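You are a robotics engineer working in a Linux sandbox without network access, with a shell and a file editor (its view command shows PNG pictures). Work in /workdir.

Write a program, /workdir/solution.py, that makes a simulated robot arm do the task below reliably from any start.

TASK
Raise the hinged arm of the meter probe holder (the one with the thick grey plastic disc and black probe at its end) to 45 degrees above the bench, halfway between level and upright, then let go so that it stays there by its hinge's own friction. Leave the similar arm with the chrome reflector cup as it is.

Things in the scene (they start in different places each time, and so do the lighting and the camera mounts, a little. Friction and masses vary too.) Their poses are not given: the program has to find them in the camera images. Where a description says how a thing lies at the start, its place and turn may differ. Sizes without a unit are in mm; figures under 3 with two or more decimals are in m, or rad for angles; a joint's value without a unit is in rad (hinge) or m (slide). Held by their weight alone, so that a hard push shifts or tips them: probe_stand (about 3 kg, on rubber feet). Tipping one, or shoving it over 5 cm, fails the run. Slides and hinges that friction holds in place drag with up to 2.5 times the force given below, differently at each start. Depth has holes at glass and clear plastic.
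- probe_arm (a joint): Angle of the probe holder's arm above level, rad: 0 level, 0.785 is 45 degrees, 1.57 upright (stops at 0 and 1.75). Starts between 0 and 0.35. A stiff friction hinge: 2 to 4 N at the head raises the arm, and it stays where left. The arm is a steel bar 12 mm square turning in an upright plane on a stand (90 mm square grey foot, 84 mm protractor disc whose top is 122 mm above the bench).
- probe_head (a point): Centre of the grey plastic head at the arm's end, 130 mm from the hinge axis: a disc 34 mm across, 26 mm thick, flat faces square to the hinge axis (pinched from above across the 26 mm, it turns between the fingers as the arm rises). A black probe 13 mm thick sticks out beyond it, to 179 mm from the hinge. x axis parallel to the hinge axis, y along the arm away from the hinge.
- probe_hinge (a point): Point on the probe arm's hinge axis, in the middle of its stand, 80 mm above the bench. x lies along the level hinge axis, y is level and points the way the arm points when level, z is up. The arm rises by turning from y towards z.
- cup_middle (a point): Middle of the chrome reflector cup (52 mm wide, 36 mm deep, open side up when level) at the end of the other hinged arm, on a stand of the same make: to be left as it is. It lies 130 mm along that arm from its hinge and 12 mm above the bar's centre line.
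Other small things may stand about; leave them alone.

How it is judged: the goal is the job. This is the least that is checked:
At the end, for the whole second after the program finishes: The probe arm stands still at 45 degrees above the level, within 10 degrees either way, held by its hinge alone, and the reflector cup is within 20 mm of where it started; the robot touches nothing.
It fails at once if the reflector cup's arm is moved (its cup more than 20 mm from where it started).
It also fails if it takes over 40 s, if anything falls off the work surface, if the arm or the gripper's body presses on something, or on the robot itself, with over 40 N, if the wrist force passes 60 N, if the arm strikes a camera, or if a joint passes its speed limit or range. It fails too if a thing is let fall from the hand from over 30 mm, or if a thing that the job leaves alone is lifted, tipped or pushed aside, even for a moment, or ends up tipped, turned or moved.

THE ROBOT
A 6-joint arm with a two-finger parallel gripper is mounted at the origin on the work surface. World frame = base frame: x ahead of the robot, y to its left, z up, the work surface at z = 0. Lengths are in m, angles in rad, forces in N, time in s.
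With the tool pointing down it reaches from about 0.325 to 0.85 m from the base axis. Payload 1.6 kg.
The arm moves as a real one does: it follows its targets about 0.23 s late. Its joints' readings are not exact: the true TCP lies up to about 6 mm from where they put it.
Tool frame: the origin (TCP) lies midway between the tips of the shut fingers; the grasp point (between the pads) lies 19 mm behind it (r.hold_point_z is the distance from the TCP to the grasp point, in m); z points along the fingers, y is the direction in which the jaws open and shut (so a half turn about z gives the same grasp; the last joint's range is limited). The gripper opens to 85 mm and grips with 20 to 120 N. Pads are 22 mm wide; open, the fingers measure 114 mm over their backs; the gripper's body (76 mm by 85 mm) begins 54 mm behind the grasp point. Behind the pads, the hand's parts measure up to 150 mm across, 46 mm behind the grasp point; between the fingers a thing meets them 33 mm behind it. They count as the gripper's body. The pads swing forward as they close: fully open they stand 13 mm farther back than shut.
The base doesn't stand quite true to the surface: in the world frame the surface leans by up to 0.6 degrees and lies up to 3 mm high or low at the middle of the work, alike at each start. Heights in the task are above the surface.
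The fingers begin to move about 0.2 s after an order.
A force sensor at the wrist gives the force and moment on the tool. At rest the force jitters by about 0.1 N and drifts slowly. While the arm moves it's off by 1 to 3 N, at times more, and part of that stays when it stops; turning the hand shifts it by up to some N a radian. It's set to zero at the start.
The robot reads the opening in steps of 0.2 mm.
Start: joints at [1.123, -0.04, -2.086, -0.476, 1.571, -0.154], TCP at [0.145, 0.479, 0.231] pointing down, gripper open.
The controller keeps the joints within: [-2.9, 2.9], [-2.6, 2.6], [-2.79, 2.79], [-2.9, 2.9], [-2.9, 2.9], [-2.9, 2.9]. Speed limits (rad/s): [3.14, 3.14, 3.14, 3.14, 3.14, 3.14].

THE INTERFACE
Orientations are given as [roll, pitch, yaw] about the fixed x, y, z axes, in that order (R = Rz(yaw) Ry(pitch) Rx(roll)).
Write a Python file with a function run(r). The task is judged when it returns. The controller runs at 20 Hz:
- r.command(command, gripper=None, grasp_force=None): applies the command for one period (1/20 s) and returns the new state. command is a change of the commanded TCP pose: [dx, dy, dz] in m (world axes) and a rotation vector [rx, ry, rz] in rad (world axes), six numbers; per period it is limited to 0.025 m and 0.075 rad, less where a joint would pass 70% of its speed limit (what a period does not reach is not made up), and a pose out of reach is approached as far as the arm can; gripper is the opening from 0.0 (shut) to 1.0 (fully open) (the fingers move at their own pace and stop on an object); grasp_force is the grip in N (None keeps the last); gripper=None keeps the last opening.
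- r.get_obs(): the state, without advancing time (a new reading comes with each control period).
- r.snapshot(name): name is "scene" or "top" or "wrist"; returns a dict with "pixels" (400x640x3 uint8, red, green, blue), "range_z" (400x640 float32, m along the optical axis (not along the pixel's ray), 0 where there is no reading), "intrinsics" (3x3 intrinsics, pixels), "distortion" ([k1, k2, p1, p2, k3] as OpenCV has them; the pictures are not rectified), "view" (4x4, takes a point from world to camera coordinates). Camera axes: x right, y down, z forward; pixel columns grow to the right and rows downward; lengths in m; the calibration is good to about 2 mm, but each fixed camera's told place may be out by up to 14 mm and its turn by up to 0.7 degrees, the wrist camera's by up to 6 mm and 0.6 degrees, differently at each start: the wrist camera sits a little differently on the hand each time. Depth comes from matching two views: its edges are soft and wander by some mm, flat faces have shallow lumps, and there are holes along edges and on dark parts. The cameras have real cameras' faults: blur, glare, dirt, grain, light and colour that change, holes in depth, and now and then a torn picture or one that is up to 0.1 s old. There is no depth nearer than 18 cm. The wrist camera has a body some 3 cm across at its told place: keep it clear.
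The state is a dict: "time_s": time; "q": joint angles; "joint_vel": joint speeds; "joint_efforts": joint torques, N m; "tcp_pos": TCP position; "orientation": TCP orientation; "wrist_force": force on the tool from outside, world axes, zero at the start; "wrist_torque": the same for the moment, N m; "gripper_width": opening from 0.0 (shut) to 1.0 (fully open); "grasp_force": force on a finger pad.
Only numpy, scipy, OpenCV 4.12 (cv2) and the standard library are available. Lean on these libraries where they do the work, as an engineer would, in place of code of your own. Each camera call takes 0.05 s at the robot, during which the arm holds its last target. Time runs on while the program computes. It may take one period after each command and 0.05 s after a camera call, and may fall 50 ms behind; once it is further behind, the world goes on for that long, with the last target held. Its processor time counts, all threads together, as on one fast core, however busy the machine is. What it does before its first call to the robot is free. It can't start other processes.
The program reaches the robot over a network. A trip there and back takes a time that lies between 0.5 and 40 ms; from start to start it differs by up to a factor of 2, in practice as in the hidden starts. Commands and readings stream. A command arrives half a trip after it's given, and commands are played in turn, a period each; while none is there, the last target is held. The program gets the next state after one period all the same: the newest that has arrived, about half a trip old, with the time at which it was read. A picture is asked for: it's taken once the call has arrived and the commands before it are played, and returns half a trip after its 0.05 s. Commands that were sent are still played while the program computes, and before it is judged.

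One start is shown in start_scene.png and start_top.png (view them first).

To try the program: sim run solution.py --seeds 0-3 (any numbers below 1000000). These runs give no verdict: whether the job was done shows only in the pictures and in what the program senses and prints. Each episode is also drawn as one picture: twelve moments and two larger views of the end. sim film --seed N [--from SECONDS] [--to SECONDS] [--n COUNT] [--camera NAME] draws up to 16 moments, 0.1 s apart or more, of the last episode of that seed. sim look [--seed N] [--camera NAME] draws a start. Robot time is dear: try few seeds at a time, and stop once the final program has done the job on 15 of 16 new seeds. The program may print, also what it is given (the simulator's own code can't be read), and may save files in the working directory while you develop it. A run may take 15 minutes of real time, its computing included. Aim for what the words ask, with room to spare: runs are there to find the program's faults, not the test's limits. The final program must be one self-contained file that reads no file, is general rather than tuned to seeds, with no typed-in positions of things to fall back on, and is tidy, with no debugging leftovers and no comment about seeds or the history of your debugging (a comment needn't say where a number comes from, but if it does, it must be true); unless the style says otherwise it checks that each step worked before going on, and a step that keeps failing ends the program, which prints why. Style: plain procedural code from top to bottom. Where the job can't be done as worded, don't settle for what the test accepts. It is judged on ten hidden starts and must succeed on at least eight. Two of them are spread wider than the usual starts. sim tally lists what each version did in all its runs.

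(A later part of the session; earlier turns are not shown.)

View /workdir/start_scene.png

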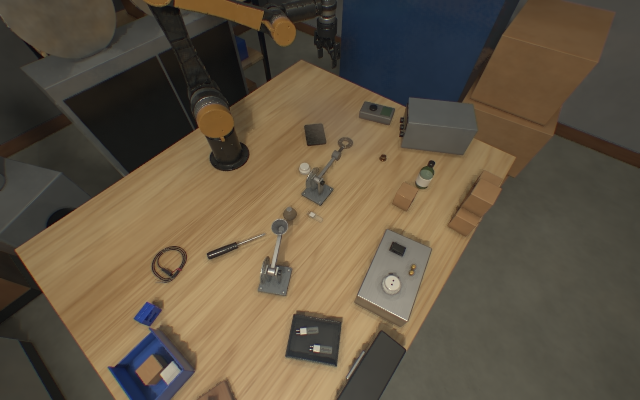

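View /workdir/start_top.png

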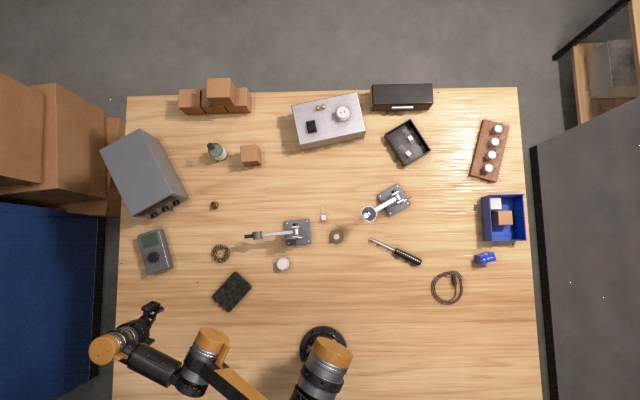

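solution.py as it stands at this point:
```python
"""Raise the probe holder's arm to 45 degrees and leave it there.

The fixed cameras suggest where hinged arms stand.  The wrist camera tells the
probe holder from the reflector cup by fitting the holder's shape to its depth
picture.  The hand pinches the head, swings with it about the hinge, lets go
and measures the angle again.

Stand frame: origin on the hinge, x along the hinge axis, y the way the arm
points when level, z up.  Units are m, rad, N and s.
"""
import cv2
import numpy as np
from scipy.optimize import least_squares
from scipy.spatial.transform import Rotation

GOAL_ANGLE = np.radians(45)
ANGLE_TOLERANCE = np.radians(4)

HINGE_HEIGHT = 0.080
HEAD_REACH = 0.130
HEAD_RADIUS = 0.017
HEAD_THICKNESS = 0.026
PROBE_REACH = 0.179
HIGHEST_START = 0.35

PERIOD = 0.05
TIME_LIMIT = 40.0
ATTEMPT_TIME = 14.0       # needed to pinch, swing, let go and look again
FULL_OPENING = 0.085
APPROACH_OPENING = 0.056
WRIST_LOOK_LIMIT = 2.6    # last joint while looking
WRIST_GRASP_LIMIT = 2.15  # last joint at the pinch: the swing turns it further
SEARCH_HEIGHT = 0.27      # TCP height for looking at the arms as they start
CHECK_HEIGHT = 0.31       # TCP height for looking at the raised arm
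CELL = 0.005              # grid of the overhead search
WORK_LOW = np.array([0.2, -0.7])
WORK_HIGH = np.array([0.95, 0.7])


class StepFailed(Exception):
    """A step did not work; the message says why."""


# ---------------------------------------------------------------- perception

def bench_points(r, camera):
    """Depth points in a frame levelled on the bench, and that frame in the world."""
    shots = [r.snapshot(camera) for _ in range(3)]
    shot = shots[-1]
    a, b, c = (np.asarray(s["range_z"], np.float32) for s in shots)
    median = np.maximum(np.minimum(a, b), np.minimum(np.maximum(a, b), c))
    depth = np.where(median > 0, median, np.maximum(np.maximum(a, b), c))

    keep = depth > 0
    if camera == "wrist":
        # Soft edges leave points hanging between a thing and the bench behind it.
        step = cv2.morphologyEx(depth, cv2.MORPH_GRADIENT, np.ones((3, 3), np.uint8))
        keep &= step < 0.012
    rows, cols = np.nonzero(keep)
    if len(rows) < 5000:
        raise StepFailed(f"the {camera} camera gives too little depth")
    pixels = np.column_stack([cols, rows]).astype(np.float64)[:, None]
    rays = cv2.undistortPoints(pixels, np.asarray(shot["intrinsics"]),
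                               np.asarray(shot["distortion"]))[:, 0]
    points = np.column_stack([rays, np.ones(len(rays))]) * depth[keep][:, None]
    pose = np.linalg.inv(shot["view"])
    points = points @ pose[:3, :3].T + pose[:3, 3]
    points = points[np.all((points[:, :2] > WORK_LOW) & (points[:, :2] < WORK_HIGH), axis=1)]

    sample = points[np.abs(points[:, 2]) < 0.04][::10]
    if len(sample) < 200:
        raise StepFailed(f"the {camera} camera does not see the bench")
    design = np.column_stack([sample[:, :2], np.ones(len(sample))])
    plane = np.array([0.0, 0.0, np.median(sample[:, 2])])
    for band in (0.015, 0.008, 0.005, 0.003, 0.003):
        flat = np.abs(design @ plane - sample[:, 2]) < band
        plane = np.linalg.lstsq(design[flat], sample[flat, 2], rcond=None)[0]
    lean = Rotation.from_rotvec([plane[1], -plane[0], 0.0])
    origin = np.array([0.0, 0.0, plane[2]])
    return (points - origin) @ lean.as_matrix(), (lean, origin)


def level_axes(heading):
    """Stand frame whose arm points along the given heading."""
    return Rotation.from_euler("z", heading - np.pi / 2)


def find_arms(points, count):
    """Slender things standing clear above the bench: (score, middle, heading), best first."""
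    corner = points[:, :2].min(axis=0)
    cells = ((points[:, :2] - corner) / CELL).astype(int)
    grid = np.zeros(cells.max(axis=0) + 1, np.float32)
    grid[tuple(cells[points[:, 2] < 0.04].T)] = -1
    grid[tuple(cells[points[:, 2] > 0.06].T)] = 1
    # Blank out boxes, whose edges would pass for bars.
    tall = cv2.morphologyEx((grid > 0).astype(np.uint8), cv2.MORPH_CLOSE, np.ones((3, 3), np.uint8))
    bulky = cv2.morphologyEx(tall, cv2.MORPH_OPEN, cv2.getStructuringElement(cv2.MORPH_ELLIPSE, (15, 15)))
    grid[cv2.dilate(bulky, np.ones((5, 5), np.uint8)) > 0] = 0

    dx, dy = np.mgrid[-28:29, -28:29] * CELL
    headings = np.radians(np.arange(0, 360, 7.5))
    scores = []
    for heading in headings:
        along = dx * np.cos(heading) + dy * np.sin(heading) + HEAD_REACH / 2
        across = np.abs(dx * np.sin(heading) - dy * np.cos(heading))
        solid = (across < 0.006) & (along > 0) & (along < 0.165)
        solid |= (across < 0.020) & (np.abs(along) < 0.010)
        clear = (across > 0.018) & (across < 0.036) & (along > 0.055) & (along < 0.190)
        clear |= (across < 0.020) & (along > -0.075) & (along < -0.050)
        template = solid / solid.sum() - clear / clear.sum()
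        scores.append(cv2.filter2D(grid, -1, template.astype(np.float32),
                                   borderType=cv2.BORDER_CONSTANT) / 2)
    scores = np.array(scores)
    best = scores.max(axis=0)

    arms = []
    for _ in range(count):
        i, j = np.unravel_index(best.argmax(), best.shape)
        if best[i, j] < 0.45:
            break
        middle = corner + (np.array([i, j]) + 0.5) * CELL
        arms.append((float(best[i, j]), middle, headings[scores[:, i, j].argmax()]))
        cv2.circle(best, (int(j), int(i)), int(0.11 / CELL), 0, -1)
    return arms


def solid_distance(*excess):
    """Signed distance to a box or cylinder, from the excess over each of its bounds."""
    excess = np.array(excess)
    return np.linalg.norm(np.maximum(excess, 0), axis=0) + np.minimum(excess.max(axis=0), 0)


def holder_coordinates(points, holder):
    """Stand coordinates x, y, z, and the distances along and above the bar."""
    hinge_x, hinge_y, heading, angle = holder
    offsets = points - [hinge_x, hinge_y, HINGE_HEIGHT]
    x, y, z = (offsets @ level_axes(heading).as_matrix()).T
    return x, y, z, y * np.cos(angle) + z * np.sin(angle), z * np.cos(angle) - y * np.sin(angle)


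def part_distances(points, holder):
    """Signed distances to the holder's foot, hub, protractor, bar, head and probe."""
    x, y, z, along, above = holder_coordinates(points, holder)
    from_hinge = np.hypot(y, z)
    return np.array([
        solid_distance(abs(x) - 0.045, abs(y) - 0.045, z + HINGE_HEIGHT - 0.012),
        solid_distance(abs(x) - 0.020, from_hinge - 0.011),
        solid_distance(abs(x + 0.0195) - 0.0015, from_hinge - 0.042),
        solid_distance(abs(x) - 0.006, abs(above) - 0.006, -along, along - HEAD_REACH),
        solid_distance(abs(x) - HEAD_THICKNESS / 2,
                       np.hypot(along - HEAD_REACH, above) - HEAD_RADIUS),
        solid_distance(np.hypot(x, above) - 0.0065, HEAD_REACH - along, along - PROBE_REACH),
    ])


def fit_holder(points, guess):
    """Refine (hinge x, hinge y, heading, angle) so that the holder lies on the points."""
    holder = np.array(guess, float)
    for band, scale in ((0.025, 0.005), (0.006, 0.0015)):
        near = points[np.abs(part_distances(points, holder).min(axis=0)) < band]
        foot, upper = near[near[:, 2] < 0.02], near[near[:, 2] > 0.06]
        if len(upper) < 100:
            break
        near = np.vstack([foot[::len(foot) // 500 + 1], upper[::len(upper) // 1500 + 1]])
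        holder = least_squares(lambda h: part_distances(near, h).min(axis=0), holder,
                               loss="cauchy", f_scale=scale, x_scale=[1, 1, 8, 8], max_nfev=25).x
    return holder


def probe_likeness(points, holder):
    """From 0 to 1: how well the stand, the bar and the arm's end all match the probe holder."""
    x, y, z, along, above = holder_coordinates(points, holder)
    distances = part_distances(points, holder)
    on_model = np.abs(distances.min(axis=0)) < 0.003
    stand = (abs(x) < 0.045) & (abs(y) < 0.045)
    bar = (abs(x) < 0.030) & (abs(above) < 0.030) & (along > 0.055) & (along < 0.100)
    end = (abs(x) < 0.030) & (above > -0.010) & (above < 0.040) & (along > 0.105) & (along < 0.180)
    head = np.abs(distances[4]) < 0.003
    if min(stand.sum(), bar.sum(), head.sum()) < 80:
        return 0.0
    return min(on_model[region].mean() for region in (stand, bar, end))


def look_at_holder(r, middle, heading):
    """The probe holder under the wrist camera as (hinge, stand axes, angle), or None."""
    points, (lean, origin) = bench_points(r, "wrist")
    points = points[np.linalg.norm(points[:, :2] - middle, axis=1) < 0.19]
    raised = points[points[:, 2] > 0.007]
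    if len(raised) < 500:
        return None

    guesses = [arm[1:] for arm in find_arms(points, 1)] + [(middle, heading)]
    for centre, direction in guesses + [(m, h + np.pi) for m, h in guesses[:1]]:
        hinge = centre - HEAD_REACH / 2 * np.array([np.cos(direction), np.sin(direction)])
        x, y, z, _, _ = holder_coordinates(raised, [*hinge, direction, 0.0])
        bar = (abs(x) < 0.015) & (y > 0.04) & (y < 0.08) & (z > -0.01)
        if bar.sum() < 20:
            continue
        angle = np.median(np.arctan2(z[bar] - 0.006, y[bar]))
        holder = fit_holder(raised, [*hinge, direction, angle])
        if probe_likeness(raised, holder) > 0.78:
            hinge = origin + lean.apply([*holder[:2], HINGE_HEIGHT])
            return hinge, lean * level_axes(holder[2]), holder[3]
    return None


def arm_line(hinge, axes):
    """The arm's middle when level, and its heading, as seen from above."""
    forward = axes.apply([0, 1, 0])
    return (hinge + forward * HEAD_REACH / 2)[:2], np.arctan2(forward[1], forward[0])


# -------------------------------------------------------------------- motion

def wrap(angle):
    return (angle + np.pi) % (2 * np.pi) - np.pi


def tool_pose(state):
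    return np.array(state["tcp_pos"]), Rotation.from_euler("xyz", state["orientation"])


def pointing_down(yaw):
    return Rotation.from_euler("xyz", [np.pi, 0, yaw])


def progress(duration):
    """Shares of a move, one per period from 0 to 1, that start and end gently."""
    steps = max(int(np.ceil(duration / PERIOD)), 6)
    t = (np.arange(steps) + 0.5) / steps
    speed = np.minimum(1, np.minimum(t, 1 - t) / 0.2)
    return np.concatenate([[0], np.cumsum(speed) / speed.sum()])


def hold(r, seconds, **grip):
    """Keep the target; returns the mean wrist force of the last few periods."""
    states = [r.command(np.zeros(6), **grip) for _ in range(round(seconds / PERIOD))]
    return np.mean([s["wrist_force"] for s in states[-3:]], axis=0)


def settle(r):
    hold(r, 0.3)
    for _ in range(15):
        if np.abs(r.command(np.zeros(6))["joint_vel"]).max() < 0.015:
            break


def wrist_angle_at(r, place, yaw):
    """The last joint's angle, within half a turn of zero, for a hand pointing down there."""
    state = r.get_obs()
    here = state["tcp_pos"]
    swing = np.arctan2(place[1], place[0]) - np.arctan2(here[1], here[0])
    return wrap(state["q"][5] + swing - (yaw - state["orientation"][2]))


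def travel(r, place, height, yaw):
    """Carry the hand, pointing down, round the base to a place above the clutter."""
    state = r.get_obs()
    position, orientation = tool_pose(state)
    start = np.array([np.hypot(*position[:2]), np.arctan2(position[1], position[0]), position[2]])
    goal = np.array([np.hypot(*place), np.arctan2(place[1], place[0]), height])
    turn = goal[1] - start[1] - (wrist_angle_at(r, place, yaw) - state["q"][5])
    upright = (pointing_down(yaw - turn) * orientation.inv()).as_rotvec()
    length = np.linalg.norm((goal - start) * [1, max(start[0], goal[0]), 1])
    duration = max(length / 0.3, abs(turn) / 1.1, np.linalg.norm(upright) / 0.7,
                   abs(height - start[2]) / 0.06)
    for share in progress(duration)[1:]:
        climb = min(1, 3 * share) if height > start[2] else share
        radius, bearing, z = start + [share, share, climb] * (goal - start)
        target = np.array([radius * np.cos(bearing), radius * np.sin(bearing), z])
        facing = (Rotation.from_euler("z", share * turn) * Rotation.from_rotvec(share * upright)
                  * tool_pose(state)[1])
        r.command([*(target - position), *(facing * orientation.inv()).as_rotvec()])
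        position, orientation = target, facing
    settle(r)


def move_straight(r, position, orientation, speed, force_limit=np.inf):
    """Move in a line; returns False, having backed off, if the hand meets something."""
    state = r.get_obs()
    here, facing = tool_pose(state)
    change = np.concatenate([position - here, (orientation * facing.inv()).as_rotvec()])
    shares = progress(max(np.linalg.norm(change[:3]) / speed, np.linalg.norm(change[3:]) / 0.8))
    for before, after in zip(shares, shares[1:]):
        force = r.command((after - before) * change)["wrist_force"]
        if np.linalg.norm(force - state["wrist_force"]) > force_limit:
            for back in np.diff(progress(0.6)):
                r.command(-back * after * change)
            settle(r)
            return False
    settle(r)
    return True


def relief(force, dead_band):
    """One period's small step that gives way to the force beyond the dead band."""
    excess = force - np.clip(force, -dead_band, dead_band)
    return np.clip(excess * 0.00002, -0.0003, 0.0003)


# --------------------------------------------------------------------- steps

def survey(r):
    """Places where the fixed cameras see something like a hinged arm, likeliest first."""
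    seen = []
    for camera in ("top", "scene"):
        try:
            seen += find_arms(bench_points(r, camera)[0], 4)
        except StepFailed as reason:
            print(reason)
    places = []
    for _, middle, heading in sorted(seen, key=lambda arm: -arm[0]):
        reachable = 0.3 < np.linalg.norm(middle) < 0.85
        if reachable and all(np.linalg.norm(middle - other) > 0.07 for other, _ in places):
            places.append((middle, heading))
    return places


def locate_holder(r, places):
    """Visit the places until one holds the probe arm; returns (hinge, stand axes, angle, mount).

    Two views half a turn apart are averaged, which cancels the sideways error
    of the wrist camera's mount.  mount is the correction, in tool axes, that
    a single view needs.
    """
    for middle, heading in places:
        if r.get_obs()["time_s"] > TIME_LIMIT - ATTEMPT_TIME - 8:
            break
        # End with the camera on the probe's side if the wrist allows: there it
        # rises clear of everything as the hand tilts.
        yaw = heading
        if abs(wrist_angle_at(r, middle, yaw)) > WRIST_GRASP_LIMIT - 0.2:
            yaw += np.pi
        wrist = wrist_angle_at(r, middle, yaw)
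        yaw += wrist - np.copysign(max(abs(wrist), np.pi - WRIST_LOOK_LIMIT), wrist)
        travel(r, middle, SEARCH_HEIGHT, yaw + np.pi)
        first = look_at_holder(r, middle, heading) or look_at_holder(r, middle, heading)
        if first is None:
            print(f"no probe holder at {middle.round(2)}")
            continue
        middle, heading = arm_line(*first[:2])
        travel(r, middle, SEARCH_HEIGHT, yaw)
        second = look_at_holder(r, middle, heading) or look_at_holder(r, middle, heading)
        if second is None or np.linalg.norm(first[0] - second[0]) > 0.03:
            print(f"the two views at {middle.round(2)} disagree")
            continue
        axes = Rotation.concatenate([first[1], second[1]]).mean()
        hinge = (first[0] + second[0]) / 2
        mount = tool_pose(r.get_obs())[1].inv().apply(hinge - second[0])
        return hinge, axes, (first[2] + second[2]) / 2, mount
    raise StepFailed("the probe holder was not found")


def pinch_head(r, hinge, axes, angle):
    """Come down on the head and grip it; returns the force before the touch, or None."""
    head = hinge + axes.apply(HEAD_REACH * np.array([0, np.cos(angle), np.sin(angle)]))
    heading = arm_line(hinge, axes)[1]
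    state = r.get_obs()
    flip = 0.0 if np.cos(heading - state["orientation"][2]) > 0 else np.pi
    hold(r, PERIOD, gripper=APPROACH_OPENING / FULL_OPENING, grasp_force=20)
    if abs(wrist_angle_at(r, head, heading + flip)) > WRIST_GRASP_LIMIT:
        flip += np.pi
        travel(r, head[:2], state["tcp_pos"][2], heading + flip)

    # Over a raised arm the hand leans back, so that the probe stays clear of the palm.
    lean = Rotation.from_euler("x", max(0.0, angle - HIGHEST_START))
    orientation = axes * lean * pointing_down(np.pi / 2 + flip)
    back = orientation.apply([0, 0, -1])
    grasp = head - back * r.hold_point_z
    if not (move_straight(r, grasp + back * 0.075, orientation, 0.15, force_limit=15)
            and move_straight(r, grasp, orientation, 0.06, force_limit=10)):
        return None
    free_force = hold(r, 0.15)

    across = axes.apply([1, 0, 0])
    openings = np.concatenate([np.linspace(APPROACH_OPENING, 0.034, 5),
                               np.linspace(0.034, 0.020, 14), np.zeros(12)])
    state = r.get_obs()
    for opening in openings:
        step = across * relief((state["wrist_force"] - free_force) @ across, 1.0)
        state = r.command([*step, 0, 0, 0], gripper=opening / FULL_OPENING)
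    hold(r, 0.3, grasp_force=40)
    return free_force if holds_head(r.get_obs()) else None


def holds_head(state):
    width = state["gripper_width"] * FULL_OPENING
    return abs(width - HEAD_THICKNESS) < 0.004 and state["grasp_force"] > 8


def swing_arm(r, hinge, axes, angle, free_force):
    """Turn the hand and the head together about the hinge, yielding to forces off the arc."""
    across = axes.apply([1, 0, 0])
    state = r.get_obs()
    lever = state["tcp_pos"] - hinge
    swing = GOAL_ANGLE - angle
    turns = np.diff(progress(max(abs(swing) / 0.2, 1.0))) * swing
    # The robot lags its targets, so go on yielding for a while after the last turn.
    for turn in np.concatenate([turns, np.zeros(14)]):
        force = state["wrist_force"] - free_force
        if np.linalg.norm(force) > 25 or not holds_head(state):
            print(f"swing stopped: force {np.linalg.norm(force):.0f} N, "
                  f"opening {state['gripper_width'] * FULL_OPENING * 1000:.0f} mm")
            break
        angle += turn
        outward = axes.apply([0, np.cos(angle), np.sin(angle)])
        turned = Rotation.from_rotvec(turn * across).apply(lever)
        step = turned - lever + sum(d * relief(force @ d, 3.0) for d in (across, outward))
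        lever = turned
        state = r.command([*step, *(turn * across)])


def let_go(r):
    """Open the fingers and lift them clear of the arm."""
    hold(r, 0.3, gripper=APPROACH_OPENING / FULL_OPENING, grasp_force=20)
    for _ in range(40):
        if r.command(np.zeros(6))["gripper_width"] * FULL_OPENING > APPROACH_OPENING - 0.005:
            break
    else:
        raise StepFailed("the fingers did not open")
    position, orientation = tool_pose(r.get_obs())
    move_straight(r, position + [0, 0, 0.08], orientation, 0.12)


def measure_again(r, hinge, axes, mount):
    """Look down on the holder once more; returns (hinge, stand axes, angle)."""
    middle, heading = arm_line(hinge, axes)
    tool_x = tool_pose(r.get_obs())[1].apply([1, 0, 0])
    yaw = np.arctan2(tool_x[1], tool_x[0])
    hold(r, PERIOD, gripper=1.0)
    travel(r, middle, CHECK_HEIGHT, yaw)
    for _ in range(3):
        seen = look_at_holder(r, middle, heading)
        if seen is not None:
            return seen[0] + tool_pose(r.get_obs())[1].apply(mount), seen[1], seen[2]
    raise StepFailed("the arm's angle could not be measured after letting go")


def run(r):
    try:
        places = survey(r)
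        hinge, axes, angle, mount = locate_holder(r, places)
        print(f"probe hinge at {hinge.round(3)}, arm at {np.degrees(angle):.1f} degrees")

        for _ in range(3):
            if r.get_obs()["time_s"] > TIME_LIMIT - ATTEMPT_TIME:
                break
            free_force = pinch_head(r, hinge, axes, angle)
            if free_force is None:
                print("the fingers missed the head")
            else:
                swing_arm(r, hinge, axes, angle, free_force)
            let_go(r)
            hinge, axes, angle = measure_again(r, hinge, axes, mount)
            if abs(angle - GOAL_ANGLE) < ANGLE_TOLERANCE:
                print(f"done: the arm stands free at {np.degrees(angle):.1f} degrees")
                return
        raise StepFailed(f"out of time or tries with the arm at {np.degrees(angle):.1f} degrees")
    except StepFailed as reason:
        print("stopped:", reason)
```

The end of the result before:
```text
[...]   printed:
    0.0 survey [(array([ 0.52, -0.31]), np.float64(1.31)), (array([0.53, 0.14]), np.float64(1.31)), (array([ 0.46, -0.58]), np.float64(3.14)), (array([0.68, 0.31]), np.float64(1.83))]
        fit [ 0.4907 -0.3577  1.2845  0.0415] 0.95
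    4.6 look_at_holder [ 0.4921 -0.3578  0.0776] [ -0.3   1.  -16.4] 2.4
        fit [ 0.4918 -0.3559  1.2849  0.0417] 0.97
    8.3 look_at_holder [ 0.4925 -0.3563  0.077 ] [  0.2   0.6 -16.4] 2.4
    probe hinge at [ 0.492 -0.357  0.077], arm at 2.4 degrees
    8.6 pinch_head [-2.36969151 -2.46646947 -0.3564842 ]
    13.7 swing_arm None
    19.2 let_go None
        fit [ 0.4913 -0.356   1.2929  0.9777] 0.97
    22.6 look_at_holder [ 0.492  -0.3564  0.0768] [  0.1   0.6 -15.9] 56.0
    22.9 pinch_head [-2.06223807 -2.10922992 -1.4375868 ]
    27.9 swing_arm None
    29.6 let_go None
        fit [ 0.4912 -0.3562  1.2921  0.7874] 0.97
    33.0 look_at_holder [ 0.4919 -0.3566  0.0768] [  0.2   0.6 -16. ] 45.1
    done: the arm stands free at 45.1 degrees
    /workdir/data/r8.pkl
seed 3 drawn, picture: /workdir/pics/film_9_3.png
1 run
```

```bash
cd /workdir; sed -i 's/^ATTEMPT_TIME = 14.0 /ATTEMPT_TIME = 14.5 /' solution.py; cat > chk.py <<'E'
import pickle,numpy as np,solution as S
class R:
    def __init__(s,l): s.l=l;s.i=0
    def snapshot(s,n): s.i+=1;return s.l[s.i%len(s.l)]
for k in range(1,9):
    D=pickle.load(open(f'data/r{k}.pkl','rb'))
    sc=[x for n,o,x in D['shots'] if n=='scene']
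    A=S.bench_points(R(sc[:3]),'scene')[0];B=S.bench_points(R(sc[-3:]),'scene')[0]
    tp=[x for n,o,x in D['shots'] if n=='top']
    arms=S.find_arms(S.bench_points(R(tp[:3]),'top')[0],2)
    _,m,h=arms[0];hg=m-.065*np.array([np.cos(h),np.sin(h)])
    f0=S.fit_holder(A[A[:,2]>.007],[*hg,h,.15]);f1=S.fit_holder(B[B[:,2]>.007],[*f0[:3],.7])
    x,y,z,_,_=S.holder_coordinates(B,f1);rr=np.hypot(y,z);hd=(abs(x)<.015)&(abs(rr-.13)<.01)&(z>.03)&(y>0)
    c=arms[1][1];cup=lambda P:np.median(P[(np.linalg.norm(P[:,:2]-c,axis=1)<.1)&(P[:,2]>.13)&(P[:,2]<.24)],axis=0)
    print(k,'start',np.degrees(f0[3]).round(1),'end',np.degrees(f1[3]).round(1),'cup shift mm',(1000*np.linalg.norm(cup(A)-cup(B))).round(1),'q range',np.abs([o['q'] for o in D['log']]).max(0).round(2))
E
python3 chk.py; sed -n '1,50p;205,440p' solution.py
```

```text
1 start 0.1 end 43.2 cup shift mm 2.6 q range [1.12 0.64 2.15 1.01 1.95 2.75]
2 start 15.7 end 44.3 cup shift mm 1.2 q range [1.12 0.57 2.09 0.88 2.01 1.9 ]
3 start 12.3 end 45.1 cup shift mm nan q range [1.12 0.61 2.09 1.48 1.91 2.53]
4 start 10.9 end 43.1 cup shift mm 2.7 q range [1.12 0.36 2.51 1.67 1.98 2.43]
5 start 11.0 end 42.7 cup shift mm 1.7 q range [1.12 0.65 2.09 0.85 1.76 2.56]
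6 start 7.9 end 44.3 cup shift mm 2.7 q range [1.12 0.19 2.46 1.06 1.88 2.52]
7 start 17.5 end 44.2 cup shift mm 0.8 q range [1.12 0.58 2.09 0.8  2.03 2.1 ]
8 start 1.1 end 44.3 cup shift mm 3.3 q range [1.12 0.49 2.09 0.94 2.3  1.98]
"""Raise the probe holder's arm to 45 degrees and leave it there.

The fixed cameras suggest where hinged arms stand.  The wrist camera tells the
probe holder from the reflector cup by fitting the holder's shape to its depth
picture.  The hand pinches the head, swings with it about the hinge, lets go
and measures the angle again.

Stand frame: origin on the hinge, x along the hinge axis, y the way the arm
points when level, z up.  Units are m, rad, N and s.
"""
import cv2
import numpy as np
from scipy.optimize import least_squares
from scipy.spatial.transform import Rotation

GOAL_ANGLE = np.radians(45)
ANGLE_TOLERANCE = np.radians(4)

HINGE_HEIGHT = 0.080
HEAD_REACH = 0.130
HEAD_RADIUS = 0.017
HEAD_THICKNESS = 0.026
PROBE_REACH = 0.179
HIGHEST_START = 0.35

PERIOD = 0.05
TIME_LIMIT = 40.0
ATTEMPT_TIME = 14.5       # needed to pinch, swing, let go and look again
FULL_OPENING = 0.085
APPROACH_OPENING = 0.056
WRIST_LOOK_LIMIT = 2.6    # last joint while looking
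WRIST_GRASP_LIMIT = 2.15  # last joint at the pinch: the swing turns it further
SEARCH_HEIGHT = 0.27      # TCP height for looking at the arms as they start
CHECK_HEIGHT = 0.31       # TCP height for looking at the raised arm
CELL = 0.005              # grid of the overhead search
WORK_LOW = np.array([0.2, -0.7])
WORK_HIGH = np.array([0.95, 0.7])


class StepFailed(Exception):
    """A step did not work; the message says why."""


# ---------------------------------------------------------------- perception

def bench_points(r, camera):
    """Depth points in a frame levelled on the bench, and that frame in the world."""
    shots = [r.snapshot(camera) for _ in range(3)]
    shot = shots[-1]
    a, b, c = (np.asarray(s["range_z"], np.float32) for s in shots)


def arm_line(hinge, axes):
    """The arm's middle when level, and its heading, as seen from above."""
    forward = axes.apply([0, 1, 0])
    return (hinge + forward * HEAD_REACH / 2)[:2], np.arctan2(forward[1], forward[0])


# -------------------------------------------------------------------- motion

def wrap(angle):
    return (angle + np.pi) % (2 * np.pi) - np.pi


def tool_pose(state):
    return np.array(state["tcp_pos"]), Rotation.from_euler("xyz", state["orientation"])


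def pointing_down(yaw):
    return Rotation.from_euler("xyz", [np.pi, 0, yaw])


def progress(duration):
    """Shares of a move, one per period from 0 to 1, that start and end gently."""
    steps = max(int(np.ceil(duration / PERIOD)), 6)
    t = (np.arange(steps) + 0.5) / steps
    speed = np.minimum(1, np.minimum(t, 1 - t) / 0.2)
    return np.concatenate([[0], np.cumsum(speed) / speed.sum()])


def hold(r, seconds, **grip):
    """Keep the target; returns the mean wrist force of the last few periods."""
    states = [r.command(np.zeros(6), **grip) for _ in range(round(seconds / PERIOD))]
    return np.mean([s["wrist_force"] for s in states[-3:]], axis=0)


def settle(r):
    hold(r, 0.3)
    for _ in range(15):
        if np.abs(r.command(np.zeros(6))["joint_vel"]).max() < 0.015:
            break


def wrist_angle_at(r, place, yaw):
    """The last joint's angle, within half a turn of zero, for a hand pointing down there."""
    state = r.get_obs()
    here = state["tcp_pos"]
    swing = np.arctan2(place[1], place[0]) - np.arctan2(here[1], here[0])
    return wrap(state["q"][5] + swing - (yaw - state["orientation"][2]))


def travel(r, place, height, yaw):
    """Carry the hand, pointing down, round the base to a place above the clutter."""
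    state = r.get_obs()
    position, orientation = tool_pose(state)
    start = np.array([np.hypot(*position[:2]), np.arctan2(position[1], position[0]), position[2]])
    goal = np.array([np.hypot(*place), np.arctan2(place[1], place[0]), height])
    turn = goal[1] - start[1] - (wrist_angle_at(r, place, yaw) - state["q"][5])
    upright = (pointing_down(yaw - turn) * orientation.inv()).as_rotvec()
    length = np.linalg.norm((goal - start) * [1, max(start[0], goal[0]), 1])
    duration = max(length / 0.3, abs(turn) / 1.1, np.linalg.norm(upright) / 0.7,
                   abs(height - start[2]) / 0.06)
    for share in progress(duration)[1:]:
        climb = min(1, 3 * share) if height > start[2] else share
        radius, bearing, z = start + [share, share, climb] * (goal - start)
        target = np.array([radius * np.cos(bearing), radius * np.sin(bearing), z])
        facing = (Rotation.from_euler("z", share * turn) * Rotation.from_rotvec(share * upright)
                  * tool_pose(state)[1])
        r.command([*(target - position), *(facing * orientation.inv()).as_rotvec()])
        position, orientation = target, facing
    settle(r)


def move_straight(r, position, orientation, speed, force_limit=np.inf):
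    """Move in a line; returns False, having backed off, if the hand meets something."""
    state = r.get_obs()
    here, facing = tool_pose(state)
    change = np.concatenate([position - here, (orientation * facing.inv()).as_rotvec()])
    shares = progress(max(np.linalg.norm(change[:3]) / speed, np.linalg.norm(change[3:]) / 0.8))
    for before, after in zip(shares, shares[1:]):
        force = r.command((after - before) * change)["wrist_force"]
        if np.linalg.norm(force - state["wrist_force"]) > force_limit:
            for back in np.diff(progress(0.6)):
                r.command(-back * after * change)
            settle(r)
            return False
    settle(r)
    return True


def relief(force, dead_band):
    """One period's small step that gives way to the force beyond the dead band."""
    excess = force - np.clip(force, -dead_band, dead_band)
    return np.clip(excess * 0.00002, -0.0003, 0.0003)


# --------------------------------------------------------------------- steps

def survey(r):
    """Places where the fixed cameras see something like a hinged arm, likeliest first."""
    seen = []
    for camera in ("top", "scene"):
        try:
            seen += find_arms(bench_points(r, camera)[0], 4)
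        except StepFailed as reason:
            print(reason)
    places = []
    for _, middle, heading in sorted(seen, key=lambda arm: -arm[0]):
        reachable = 0.3 < np.linalg.norm(middle) < 0.85
        if reachable and all(np.linalg.norm(middle - other) > 0.07 for other, _ in places):
            places.append((middle, heading))
    return places


def locate_holder(r, places):
    """Visit the places until one holds the probe arm; returns (hinge, stand axes, angle, mount).

    Two views half a turn apart are averaged, which cancels the sideways error
    of the wrist camera's mount.  mount is the correction, in tool axes, that
    a single view needs.
    """
    for middle, heading in places:
        if r.get_obs()["time_s"] > TIME_LIMIT - ATTEMPT_TIME - 8:
            break
        # End with the camera on the probe's side if the wrist allows: there it
        # rises clear of everything as the hand tilts.
        yaw = heading
        if abs(wrist_angle_at(r, middle, yaw)) > WRIST_GRASP_LIMIT - 0.2:
            yaw += np.pi
        wrist = wrist_angle_at(r, middle, yaw)
        yaw += wrist - np.copysign(max(abs(wrist), np.pi - WRIST_LOOK_LIMIT), wrist)
        travel(r, middle, SEARCH_HEIGHT, yaw + np.pi)
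        first = look_at_holder(r, middle, heading) or look_at_holder(r, middle, heading)
        if first is None:
            print(f"no probe holder at {middle.round(2)}")
            continue
        middle, heading = arm_line(*first[:2])
        travel(r, middle, SEARCH_HEIGHT, yaw)
        second = look_at_holder(r, middle, heading) or look_at_holder(r, middle, heading)
        if second is None or np.linalg.norm(first[0] - second[0]) > 0.03:
            print(f"the two views at {middle.round(2)} disagree")
            continue
        axes = Rotation.concatenate([first[1], second[1]]).mean()
        hinge = (first[0] + second[0]) / 2
        mount = tool_pose(r.get_obs())[1].inv().apply(hinge - second[0])
        return hinge, axes, (first[2] + second[2]) / 2, mount
    raise StepFailed("the probe holder was not found")


def pinch_head(r, hinge, axes, angle):
    """Come down on the head and grip it; returns the force before the touch, or None."""
    head = hinge + axes.apply(HEAD_REACH * np.array([0, np.cos(angle), np.sin(angle)]))
    heading = arm_line(hinge, axes)[1]
    state = r.get_obs()
    flip = 0.0 if np.cos(heading - state["orientation"][2]) > 0 else np.pi
    hold(r, PERIOD, gripper=APPROACH_OPENING / FULL_OPENING, grasp_force=20)
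    if abs(wrist_angle_at(r, head, heading + flip)) > WRIST_GRASP_LIMIT:
        flip += np.pi
        travel(r, head[:2], state["tcp_pos"][2], heading + flip)

    # Over a raised arm the hand leans back, so that the probe stays clear of the palm.
    lean = Rotation.from_euler("x", max(0.0, angle - HIGHEST_START))
    orientation = axes * lean * pointing_down(np.pi / 2 + flip)
    back = orientation.apply([0, 0, -1])
    grasp = head - back * r.hold_point_z
    if not (move_straight(r, grasp + back * 0.075, orientation, 0.15, force_limit=15)
            and move_straight(r, grasp, orientation, 0.06, force_limit=10)):
        return None
    free_force = hold(r, 0.15)

    across = axes.apply([1, 0, 0])
    openings = np.concatenate([np.linspace(APPROACH_OPENING, 0.034, 5),
                               np.linspace(0.034, 0.020, 14), np.zeros(12)])
    state = r.get_obs()
    for opening in openings:
        step = across * relief((state["wrist_force"] - free_force) @ across, 1.0)
        state = r.command([*step, 0, 0, 0], gripper=opening / FULL_OPENING)
    hold(r, 0.3, grasp_force=40)
    return free_force if holds_head(r.get_obs()) else None


def holds_head(state):
    width = state["gripper_width"] * FULL_OPENING
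    return abs(width - HEAD_THICKNESS) < 0.004 and state["grasp_force"] > 8


def swing_arm(r, hinge, axes, angle, free_force):
    """Turn the hand and the head together about the hinge, yielding to forces off the arc."""
    across = axes.apply([1, 0, 0])
    state = r.get_obs()
    lever = state["tcp_pos"] - hinge
    swing = GOAL_ANGLE - angle
    turns = np.diff(progress(max(abs(swing) / 0.2, 1.0))) * swing
    # The robot lags its targets, so go on yielding for a while after the last turn.
    for turn in np.concatenate([turns, np.zeros(14)]):
        force = state["wrist_force"] - free_force
        if np.linalg.norm(force) > 25 or not holds_head(state):
            print(f"swing stopped: force {np.linalg.norm(force):.0f} N, "
                  f"opening {state['gripper_width'] * FULL_OPENING * 1000:.0f} mm")
            break
        angle += turn
        outward = axes.apply([0, np.cos(angle), np.sin(angle)])
        turned = Rotation.from_rotvec(turn * across).apply(lever)
        step = turned - lever + sum(d * relief(force @ d, 3.0) for d in (across, outward))
        lever = turned
        state = r.command([*step, *(turn * across)])


def let_go(r):
    """Open the fingers and lift them clear of the arm."""
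    hold(r, 0.3, gripper=APPROACH_OPENING / FULL_OPENING, grasp_force=20)
    for _ in range(40):
        if r.command(np.zeros(6))["gripper_width"] * FULL_OPENING > APPROACH_OPENING - 0.005:
            break
    else:
        raise StepFailed("the fingers did not open")
    position, orientation = tool_pose(r.get_obs())
    move_straight(r, position + [0, 0, 0.08], orientation, 0.12)


def measure_again(r, hinge, axes, mount):
    """Look down on the holder once more; returns (hinge, stand axes, angle)."""
    middle, heading = arm_line(hinge, axes)
    tool_x = tool_pose(r.get_obs())[1].apply([1, 0, 0])
    yaw = np.arctan2(tool_x[1], tool_x[0])
    hold(r, PERIOD, gripper=1.0)
    travel(r, middle, CHECK_HEIGHT, yaw)
    for _ in range(3):
        seen = look_at_holder(r, middle, heading)
        if seen is not None:
            return seen[0] + tool_pose(r.get_obs())[1].apply(mount), seen[1], seen[2]
    raise StepFailed("the arm's angle could not be measured after letting go")


def run(r):
    try:
numpy/_core/fromnumeric.py:3860: RuntimeWarning: Mean of empty slice.
  return _methods._mean(a, axis=axis, dtype=dtype,
numpy/_core/_methods.py:136: RuntimeWarning: invalid value encountered in divide
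  ret = um.true_divide(
```

```bash
cd /workdir; sim run solution.py --seeds 100-107
```

```text
seed 100: ran (22.37 s, 0.33 s of it while the program computed)
  peaks (forces smoothed over 0.04 s; joint_speed as a share of its limit): {'wrist_N': 14.4, 'joint_speed': 0.45}
  printed:
    probe hinge at [0.585 0.062 0.077], arm at 3.7 degrees
    done: the arm stands free at 44.7 degrees
seed 101: ran (22.92 s, 0.4 s of it while the program computed)
  peaks (forces smoothed over 0.04 s; joint_speed as a share of its limit): {'wrist_N': 7.3, 'joint_speed': 0.43}
  printed:
    probe hinge at [ 0.516 -0.341  0.077], arm at 4.5 degrees
    done: the arm stands free at 45.0 degrees
seed 102: ran (21.76 s, 0.31 s of it while the program computed)
  peaks (forces smoothed over 0.04 s; joint_speed as a share of its limit): {'wrist_N': 6.73, 'joint_speed': 0.43}
  printed:
    probe hinge at [0.619 0.142 0.071], arm at 4.6 degrees
    done: the arm stands free at 44.9 degrees
seed 103: ran (21.42 s, 0.23 s of it while the program computed)
  peaks (forces smoothed over 0.04 s; joint_speed as a share of its limit): {'wrist_N': 9.42, 'joint_speed': 0.43}
  printed:
    probe hinge at [ 0.466 -0.208  0.075], arm at 8.8 degrees
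    done: the arm stands free at 44.4 degrees
seed 104: ran (20.44 s, 0.42 s of it while the program computed)
  peaks (forces smoothed over 0.04 s; joint_speed as a share of its limit): {'wrist_N': 5.74, 'joint_speed': 0.43}
  printed:
    probe hinge at [0.477 0.222 0.076], arm at 16.5 degrees
    done: the arm stands free at 44.9 degrees
seed 105: ran (22.04 s, 0.49 s of it while the program computed)
  peaks (forces smoothed over 0.04 s; joint_speed as a share of its limit): {'wrist_N': 8.89, 'joint_speed': 0.43}
  printed:
    probe hinge at [0.51  0.253 0.078], arm at 5.5 degrees
    done: the arm stands free at 45.1 degrees
seed 106: ran (22.46 s, 0.47 s of it while the program computed)
  peaks (forces smoothed over 0.04 s; joint_speed as a share of its limit): {'wrist_N': 8.74, 'joint_speed': 0.43}
  printed:
    probe hinge at [ 0.473 -0.209  0.075], arm at 1.3 degrees
    done: the arm stands free at 44.3 degrees
seed 107: ran (20.63 s, 0.28 s of it while the program computed)
  peaks (forces smoothed over 0.04 s; joint_speed as a share of its limit): {'wrist_N': 6.77, 'joint_speed': 0.43}
  printed:
    probe hinge at [0.622 0.144 0.072], arm at 16.3 degrees
    done: the arm stands free at 45.0 degrees
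seed 100 drawn, picture: /workdir/pics/film_17_100.png
seed 101 drawn, picture: /workdir/pics/film_17_101.png
seed 102 drawn, picture: /workdir/pics/film_17_102.png
seed 103 drawn, picture: /workdir/pics/film_17_103.png
seed 104 drawn, picture: /workdir/pics/film_17_104.png
seed 105 drawn, picture: /workdir/pics/film_17_105.png
seed 106 drawn, picture: /workdir/pics/film_17_106.png
seed 107 drawn, picture: /workdir/pics/film_17_107.png
8 run
```

```bash
cd /workdir; sim run solution.py --seeds 108-115 | grep -v drawn; python3 -c "
import cv2,numpy as np,glob
for name,rg in(('m.png',range(100,108)),('m2.png',range(108,116))):
    o=[]
    for s in rg:
        im=cv2.imread(glob.glob(f'pics/film_*_{s}.png')[0])
        o.append(np.hstack([im[0:225,0:300],im[450:675,900:1200],cv2.resize(im[675:,:600],(300,225),interpolation=cv2.INTER_AREA)]))
    cv2.imwrite(name,np.vstack([np.hstack(o[i:i+2]) for i in(0,2,4,6)]))
"; sim tally
```

View /workdir/m.png

View /workdir/m2.png

```text
seed 108: ran (21.54 s, 0.38 s of it while the program computed)
  peaks (forces smoothed over 0.04 s; joint_speed as a share of its limit): {'wrist_N': 7.95, 'joint_speed': 0.43}
  printed:
    probe hinge at [0.487 0.067 0.07 ], arm at 12.7 degrees
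    done: the arm stands free at 44.0 degrees
seed 109: ran (21.62 s, 0.34 s of it while the program computed)
  peaks (forces smoothed over 0.04 s; joint_speed as a share of its limit): {'wrist_N': 6.79, 'joint_speed': 0.44}
  printed:
    probe hinge at [ 0.568 -0.39   0.074], arm at 20.3 degrees
    done: the arm stands free at 44.7 degrees
seed 110: ran (21.57 s, 0.37 s of it while the program computed)
  peaks (forces smoothed over 0.04 s; joint_speed as a share of its limit): {'wrist_N': 5.35, 'joint_speed': 0.43}
  printed:
    probe hinge at [ 0.456 -0.186  0.078], arm at 9.0 degrees
    done: the arm stands free at 44.8 degrees
seed 111: ran (21.66 s, 0.42 s of it while the program computed)
  peaks (forces smoothed over 0.04 s; joint_speed as a share of its limit): {'wrist_N': 5.98, 'joint_speed': 0.43}
  printed:
    probe hinge at [0.451 0.167 0.076], arm at 3.8 degrees
    done: the arm stands free at 44.6 degrees
seed 112: ran (21.42 s, 0.4 s of it while the program computed)
  peaks (forces smoothed over 0.04 s; joint_speed as a share of its limit): {'wrist_N': 6.92, 'joint_speed': 0.44}
  printed:
    probe hinge at [0.451 0.18  0.077], arm at 14.5 degrees
    done: the arm stands free at 44.5 degrees
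seed 113: ran (21.07 s, 0.42 s of it while the program computed)
  peaks (forces smoothed over 0.04 s; joint_speed as a share of its limit): {'wrist_N': 6.3, 'joint_speed': 0.43}
  printed:
    probe hinge at [0.555 0.098 0.076], arm at 14.0 degrees
    done: the arm stands free at 44.7 degrees
seed 114: ran (23.47 s, 0.39 s of it while the program computed)
  peaks (forces smoothed over 0.04 s; joint_speed as a share of its limit): {'wrist_N': 8.64, 'joint_speed': 0.44}
  printed:
    probe hinge at [ 0.591 -0.349  0.072], arm at 2.1 degrees
    done: the arm stands free at 44.5 degrees
seed 115: ran (22.57 s, 0.4 s of it while the program computed)
  peaks (forces smoothed over 0.04 s; joint_speed as a share of its limit): {'wrist_N': 11.74, 'joint_speed': 0.44}
  printed:
    probe hinge at [ 0.358 -0.416  0.071], arm at 8.5 degrees
    done: the arm stands free at 44.2 degrees
8 run
version 1, collect.py: 1 runs, on seeds 1; peak wrist force 2 N, highest fall 0 mm, largest shift of a thing to be left alone 0 mm
version 2, dev.py: 1 runs, on seeds 1; peak wrist force 8 N, highest fall 0 mm, largest shift of a thing to be left alone 0 mm
version 3, dev.py: 4 runs, on seeds 11,14-15,21; peak wrist force 16 N, highest fall 0 mm, largest shift of a thing to be left alone 0 mm
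version 4, devA.py: 2 runs, on seeds 9,19; peak wrist force 9 N, highest fall 0 mm, largest shift of a thing to be left alone 0 mm
version 5, devB.py: 1 runs, on seeds 3; peak wrist force 14 N, highest fall 0 mm, largest shift of a thing to be left alone 0 mm
version 6, solution.py as it stands: 16 runs, on seeds 100-115; peak wrist force 14 N, highest fall 0 mm, largest shift of a thing to be left alone 0 mm
```

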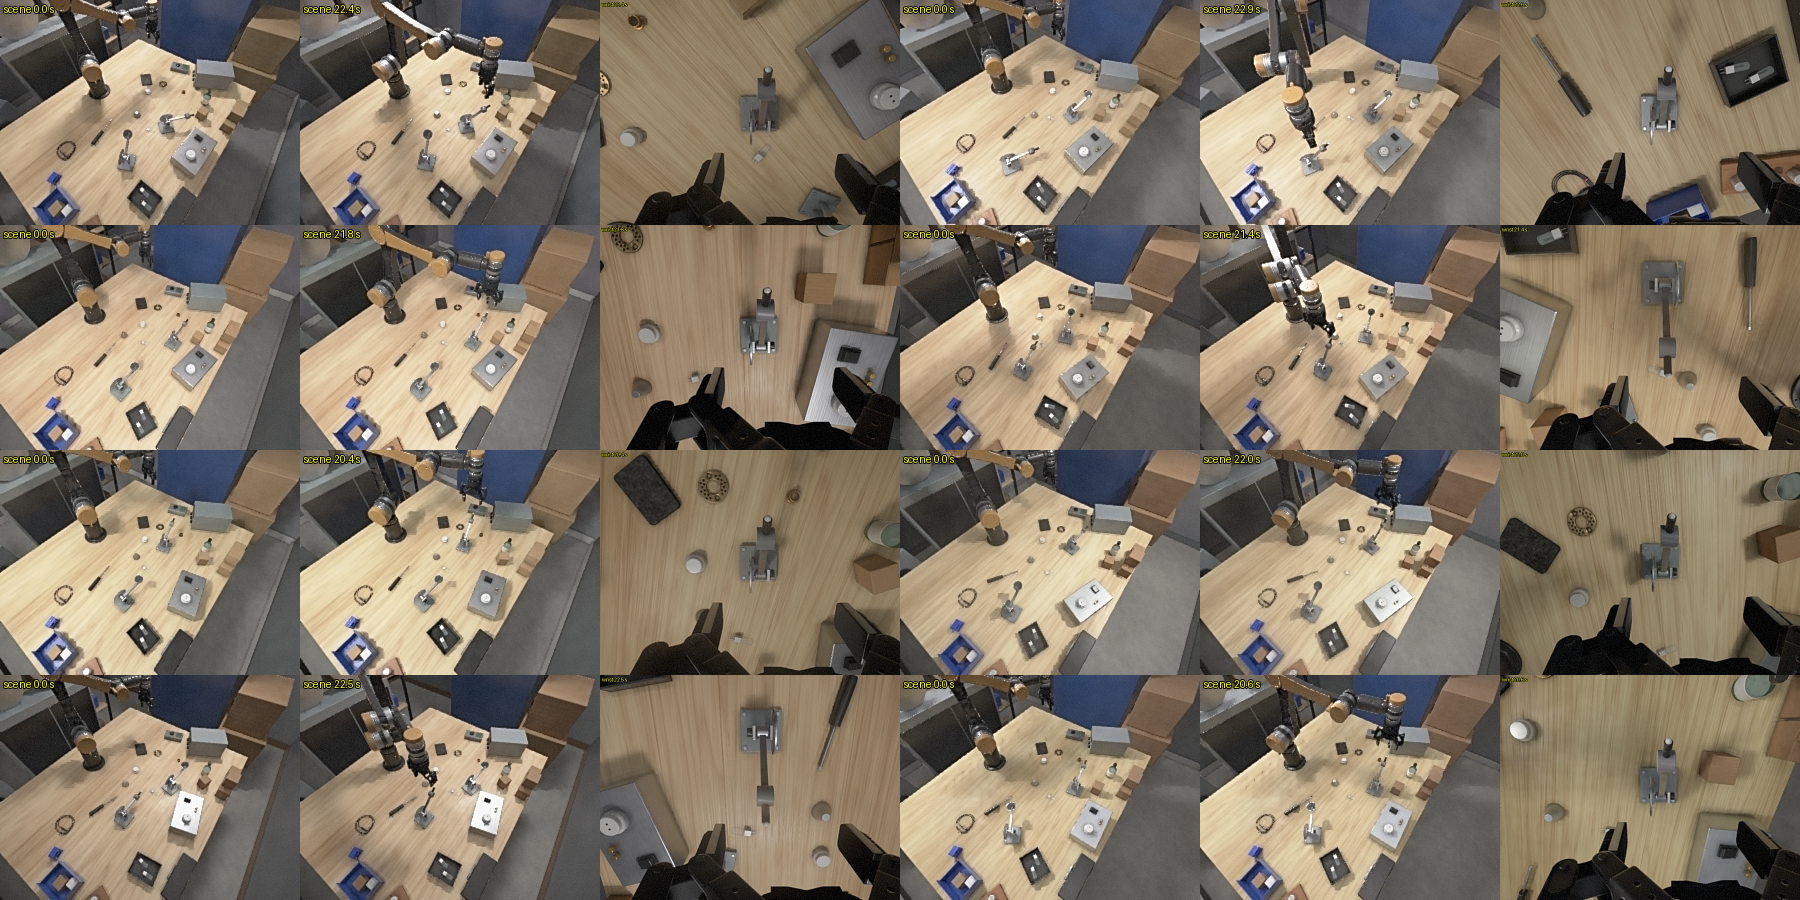

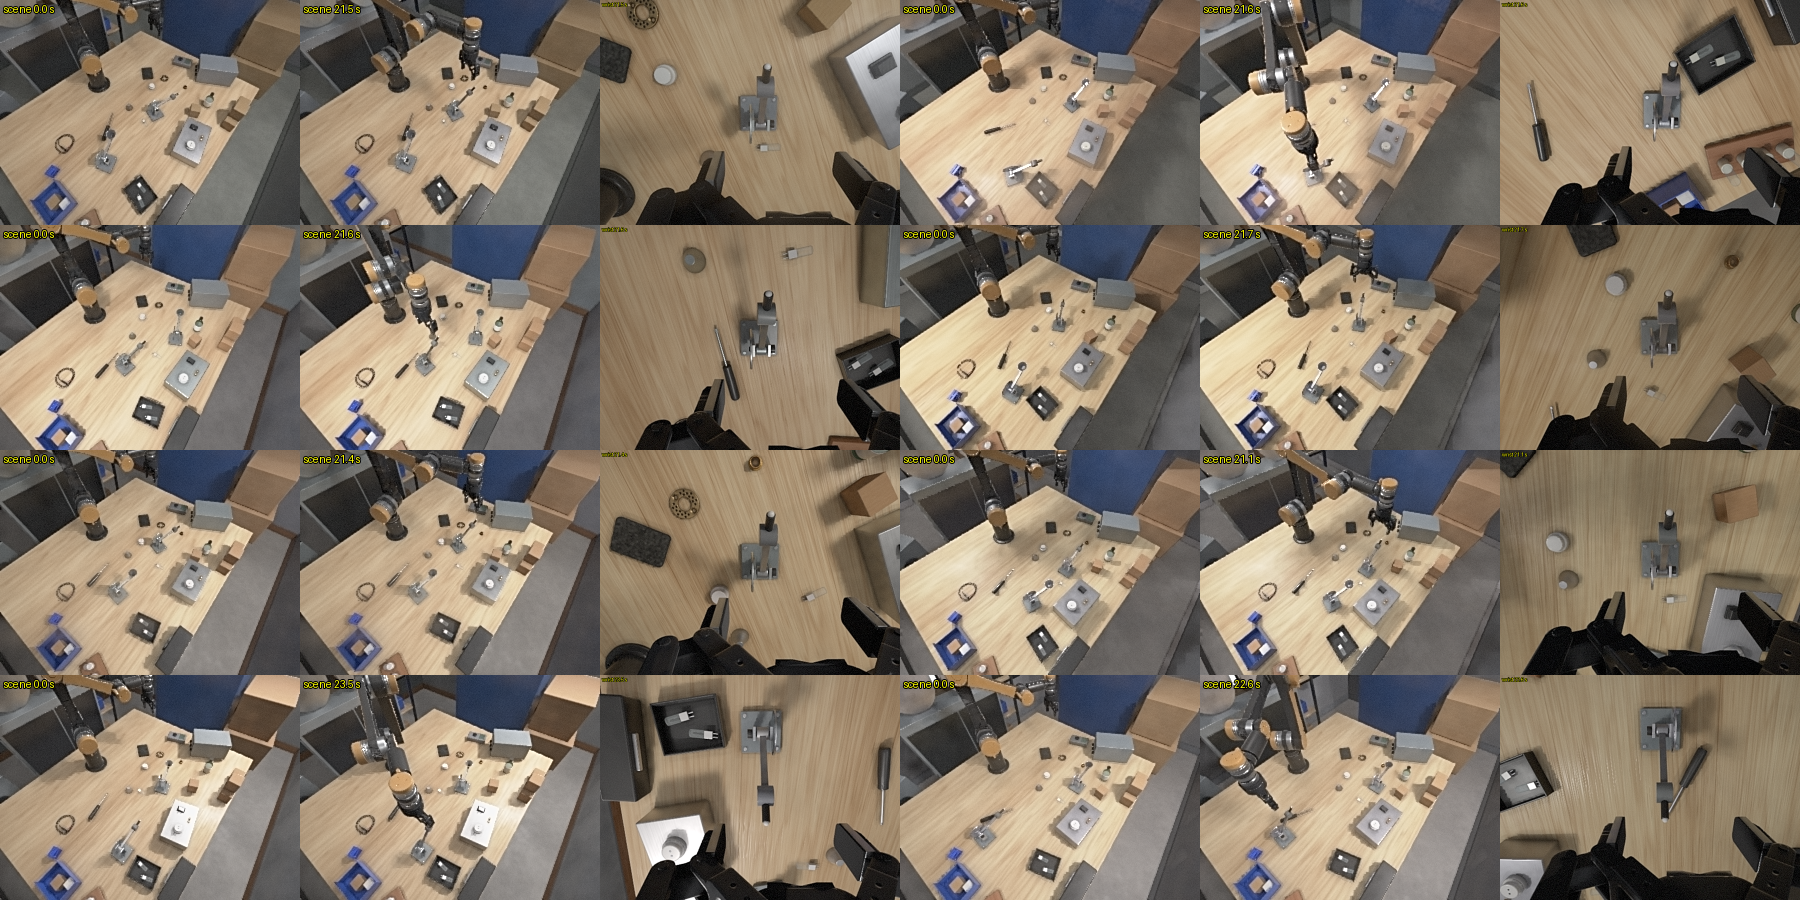

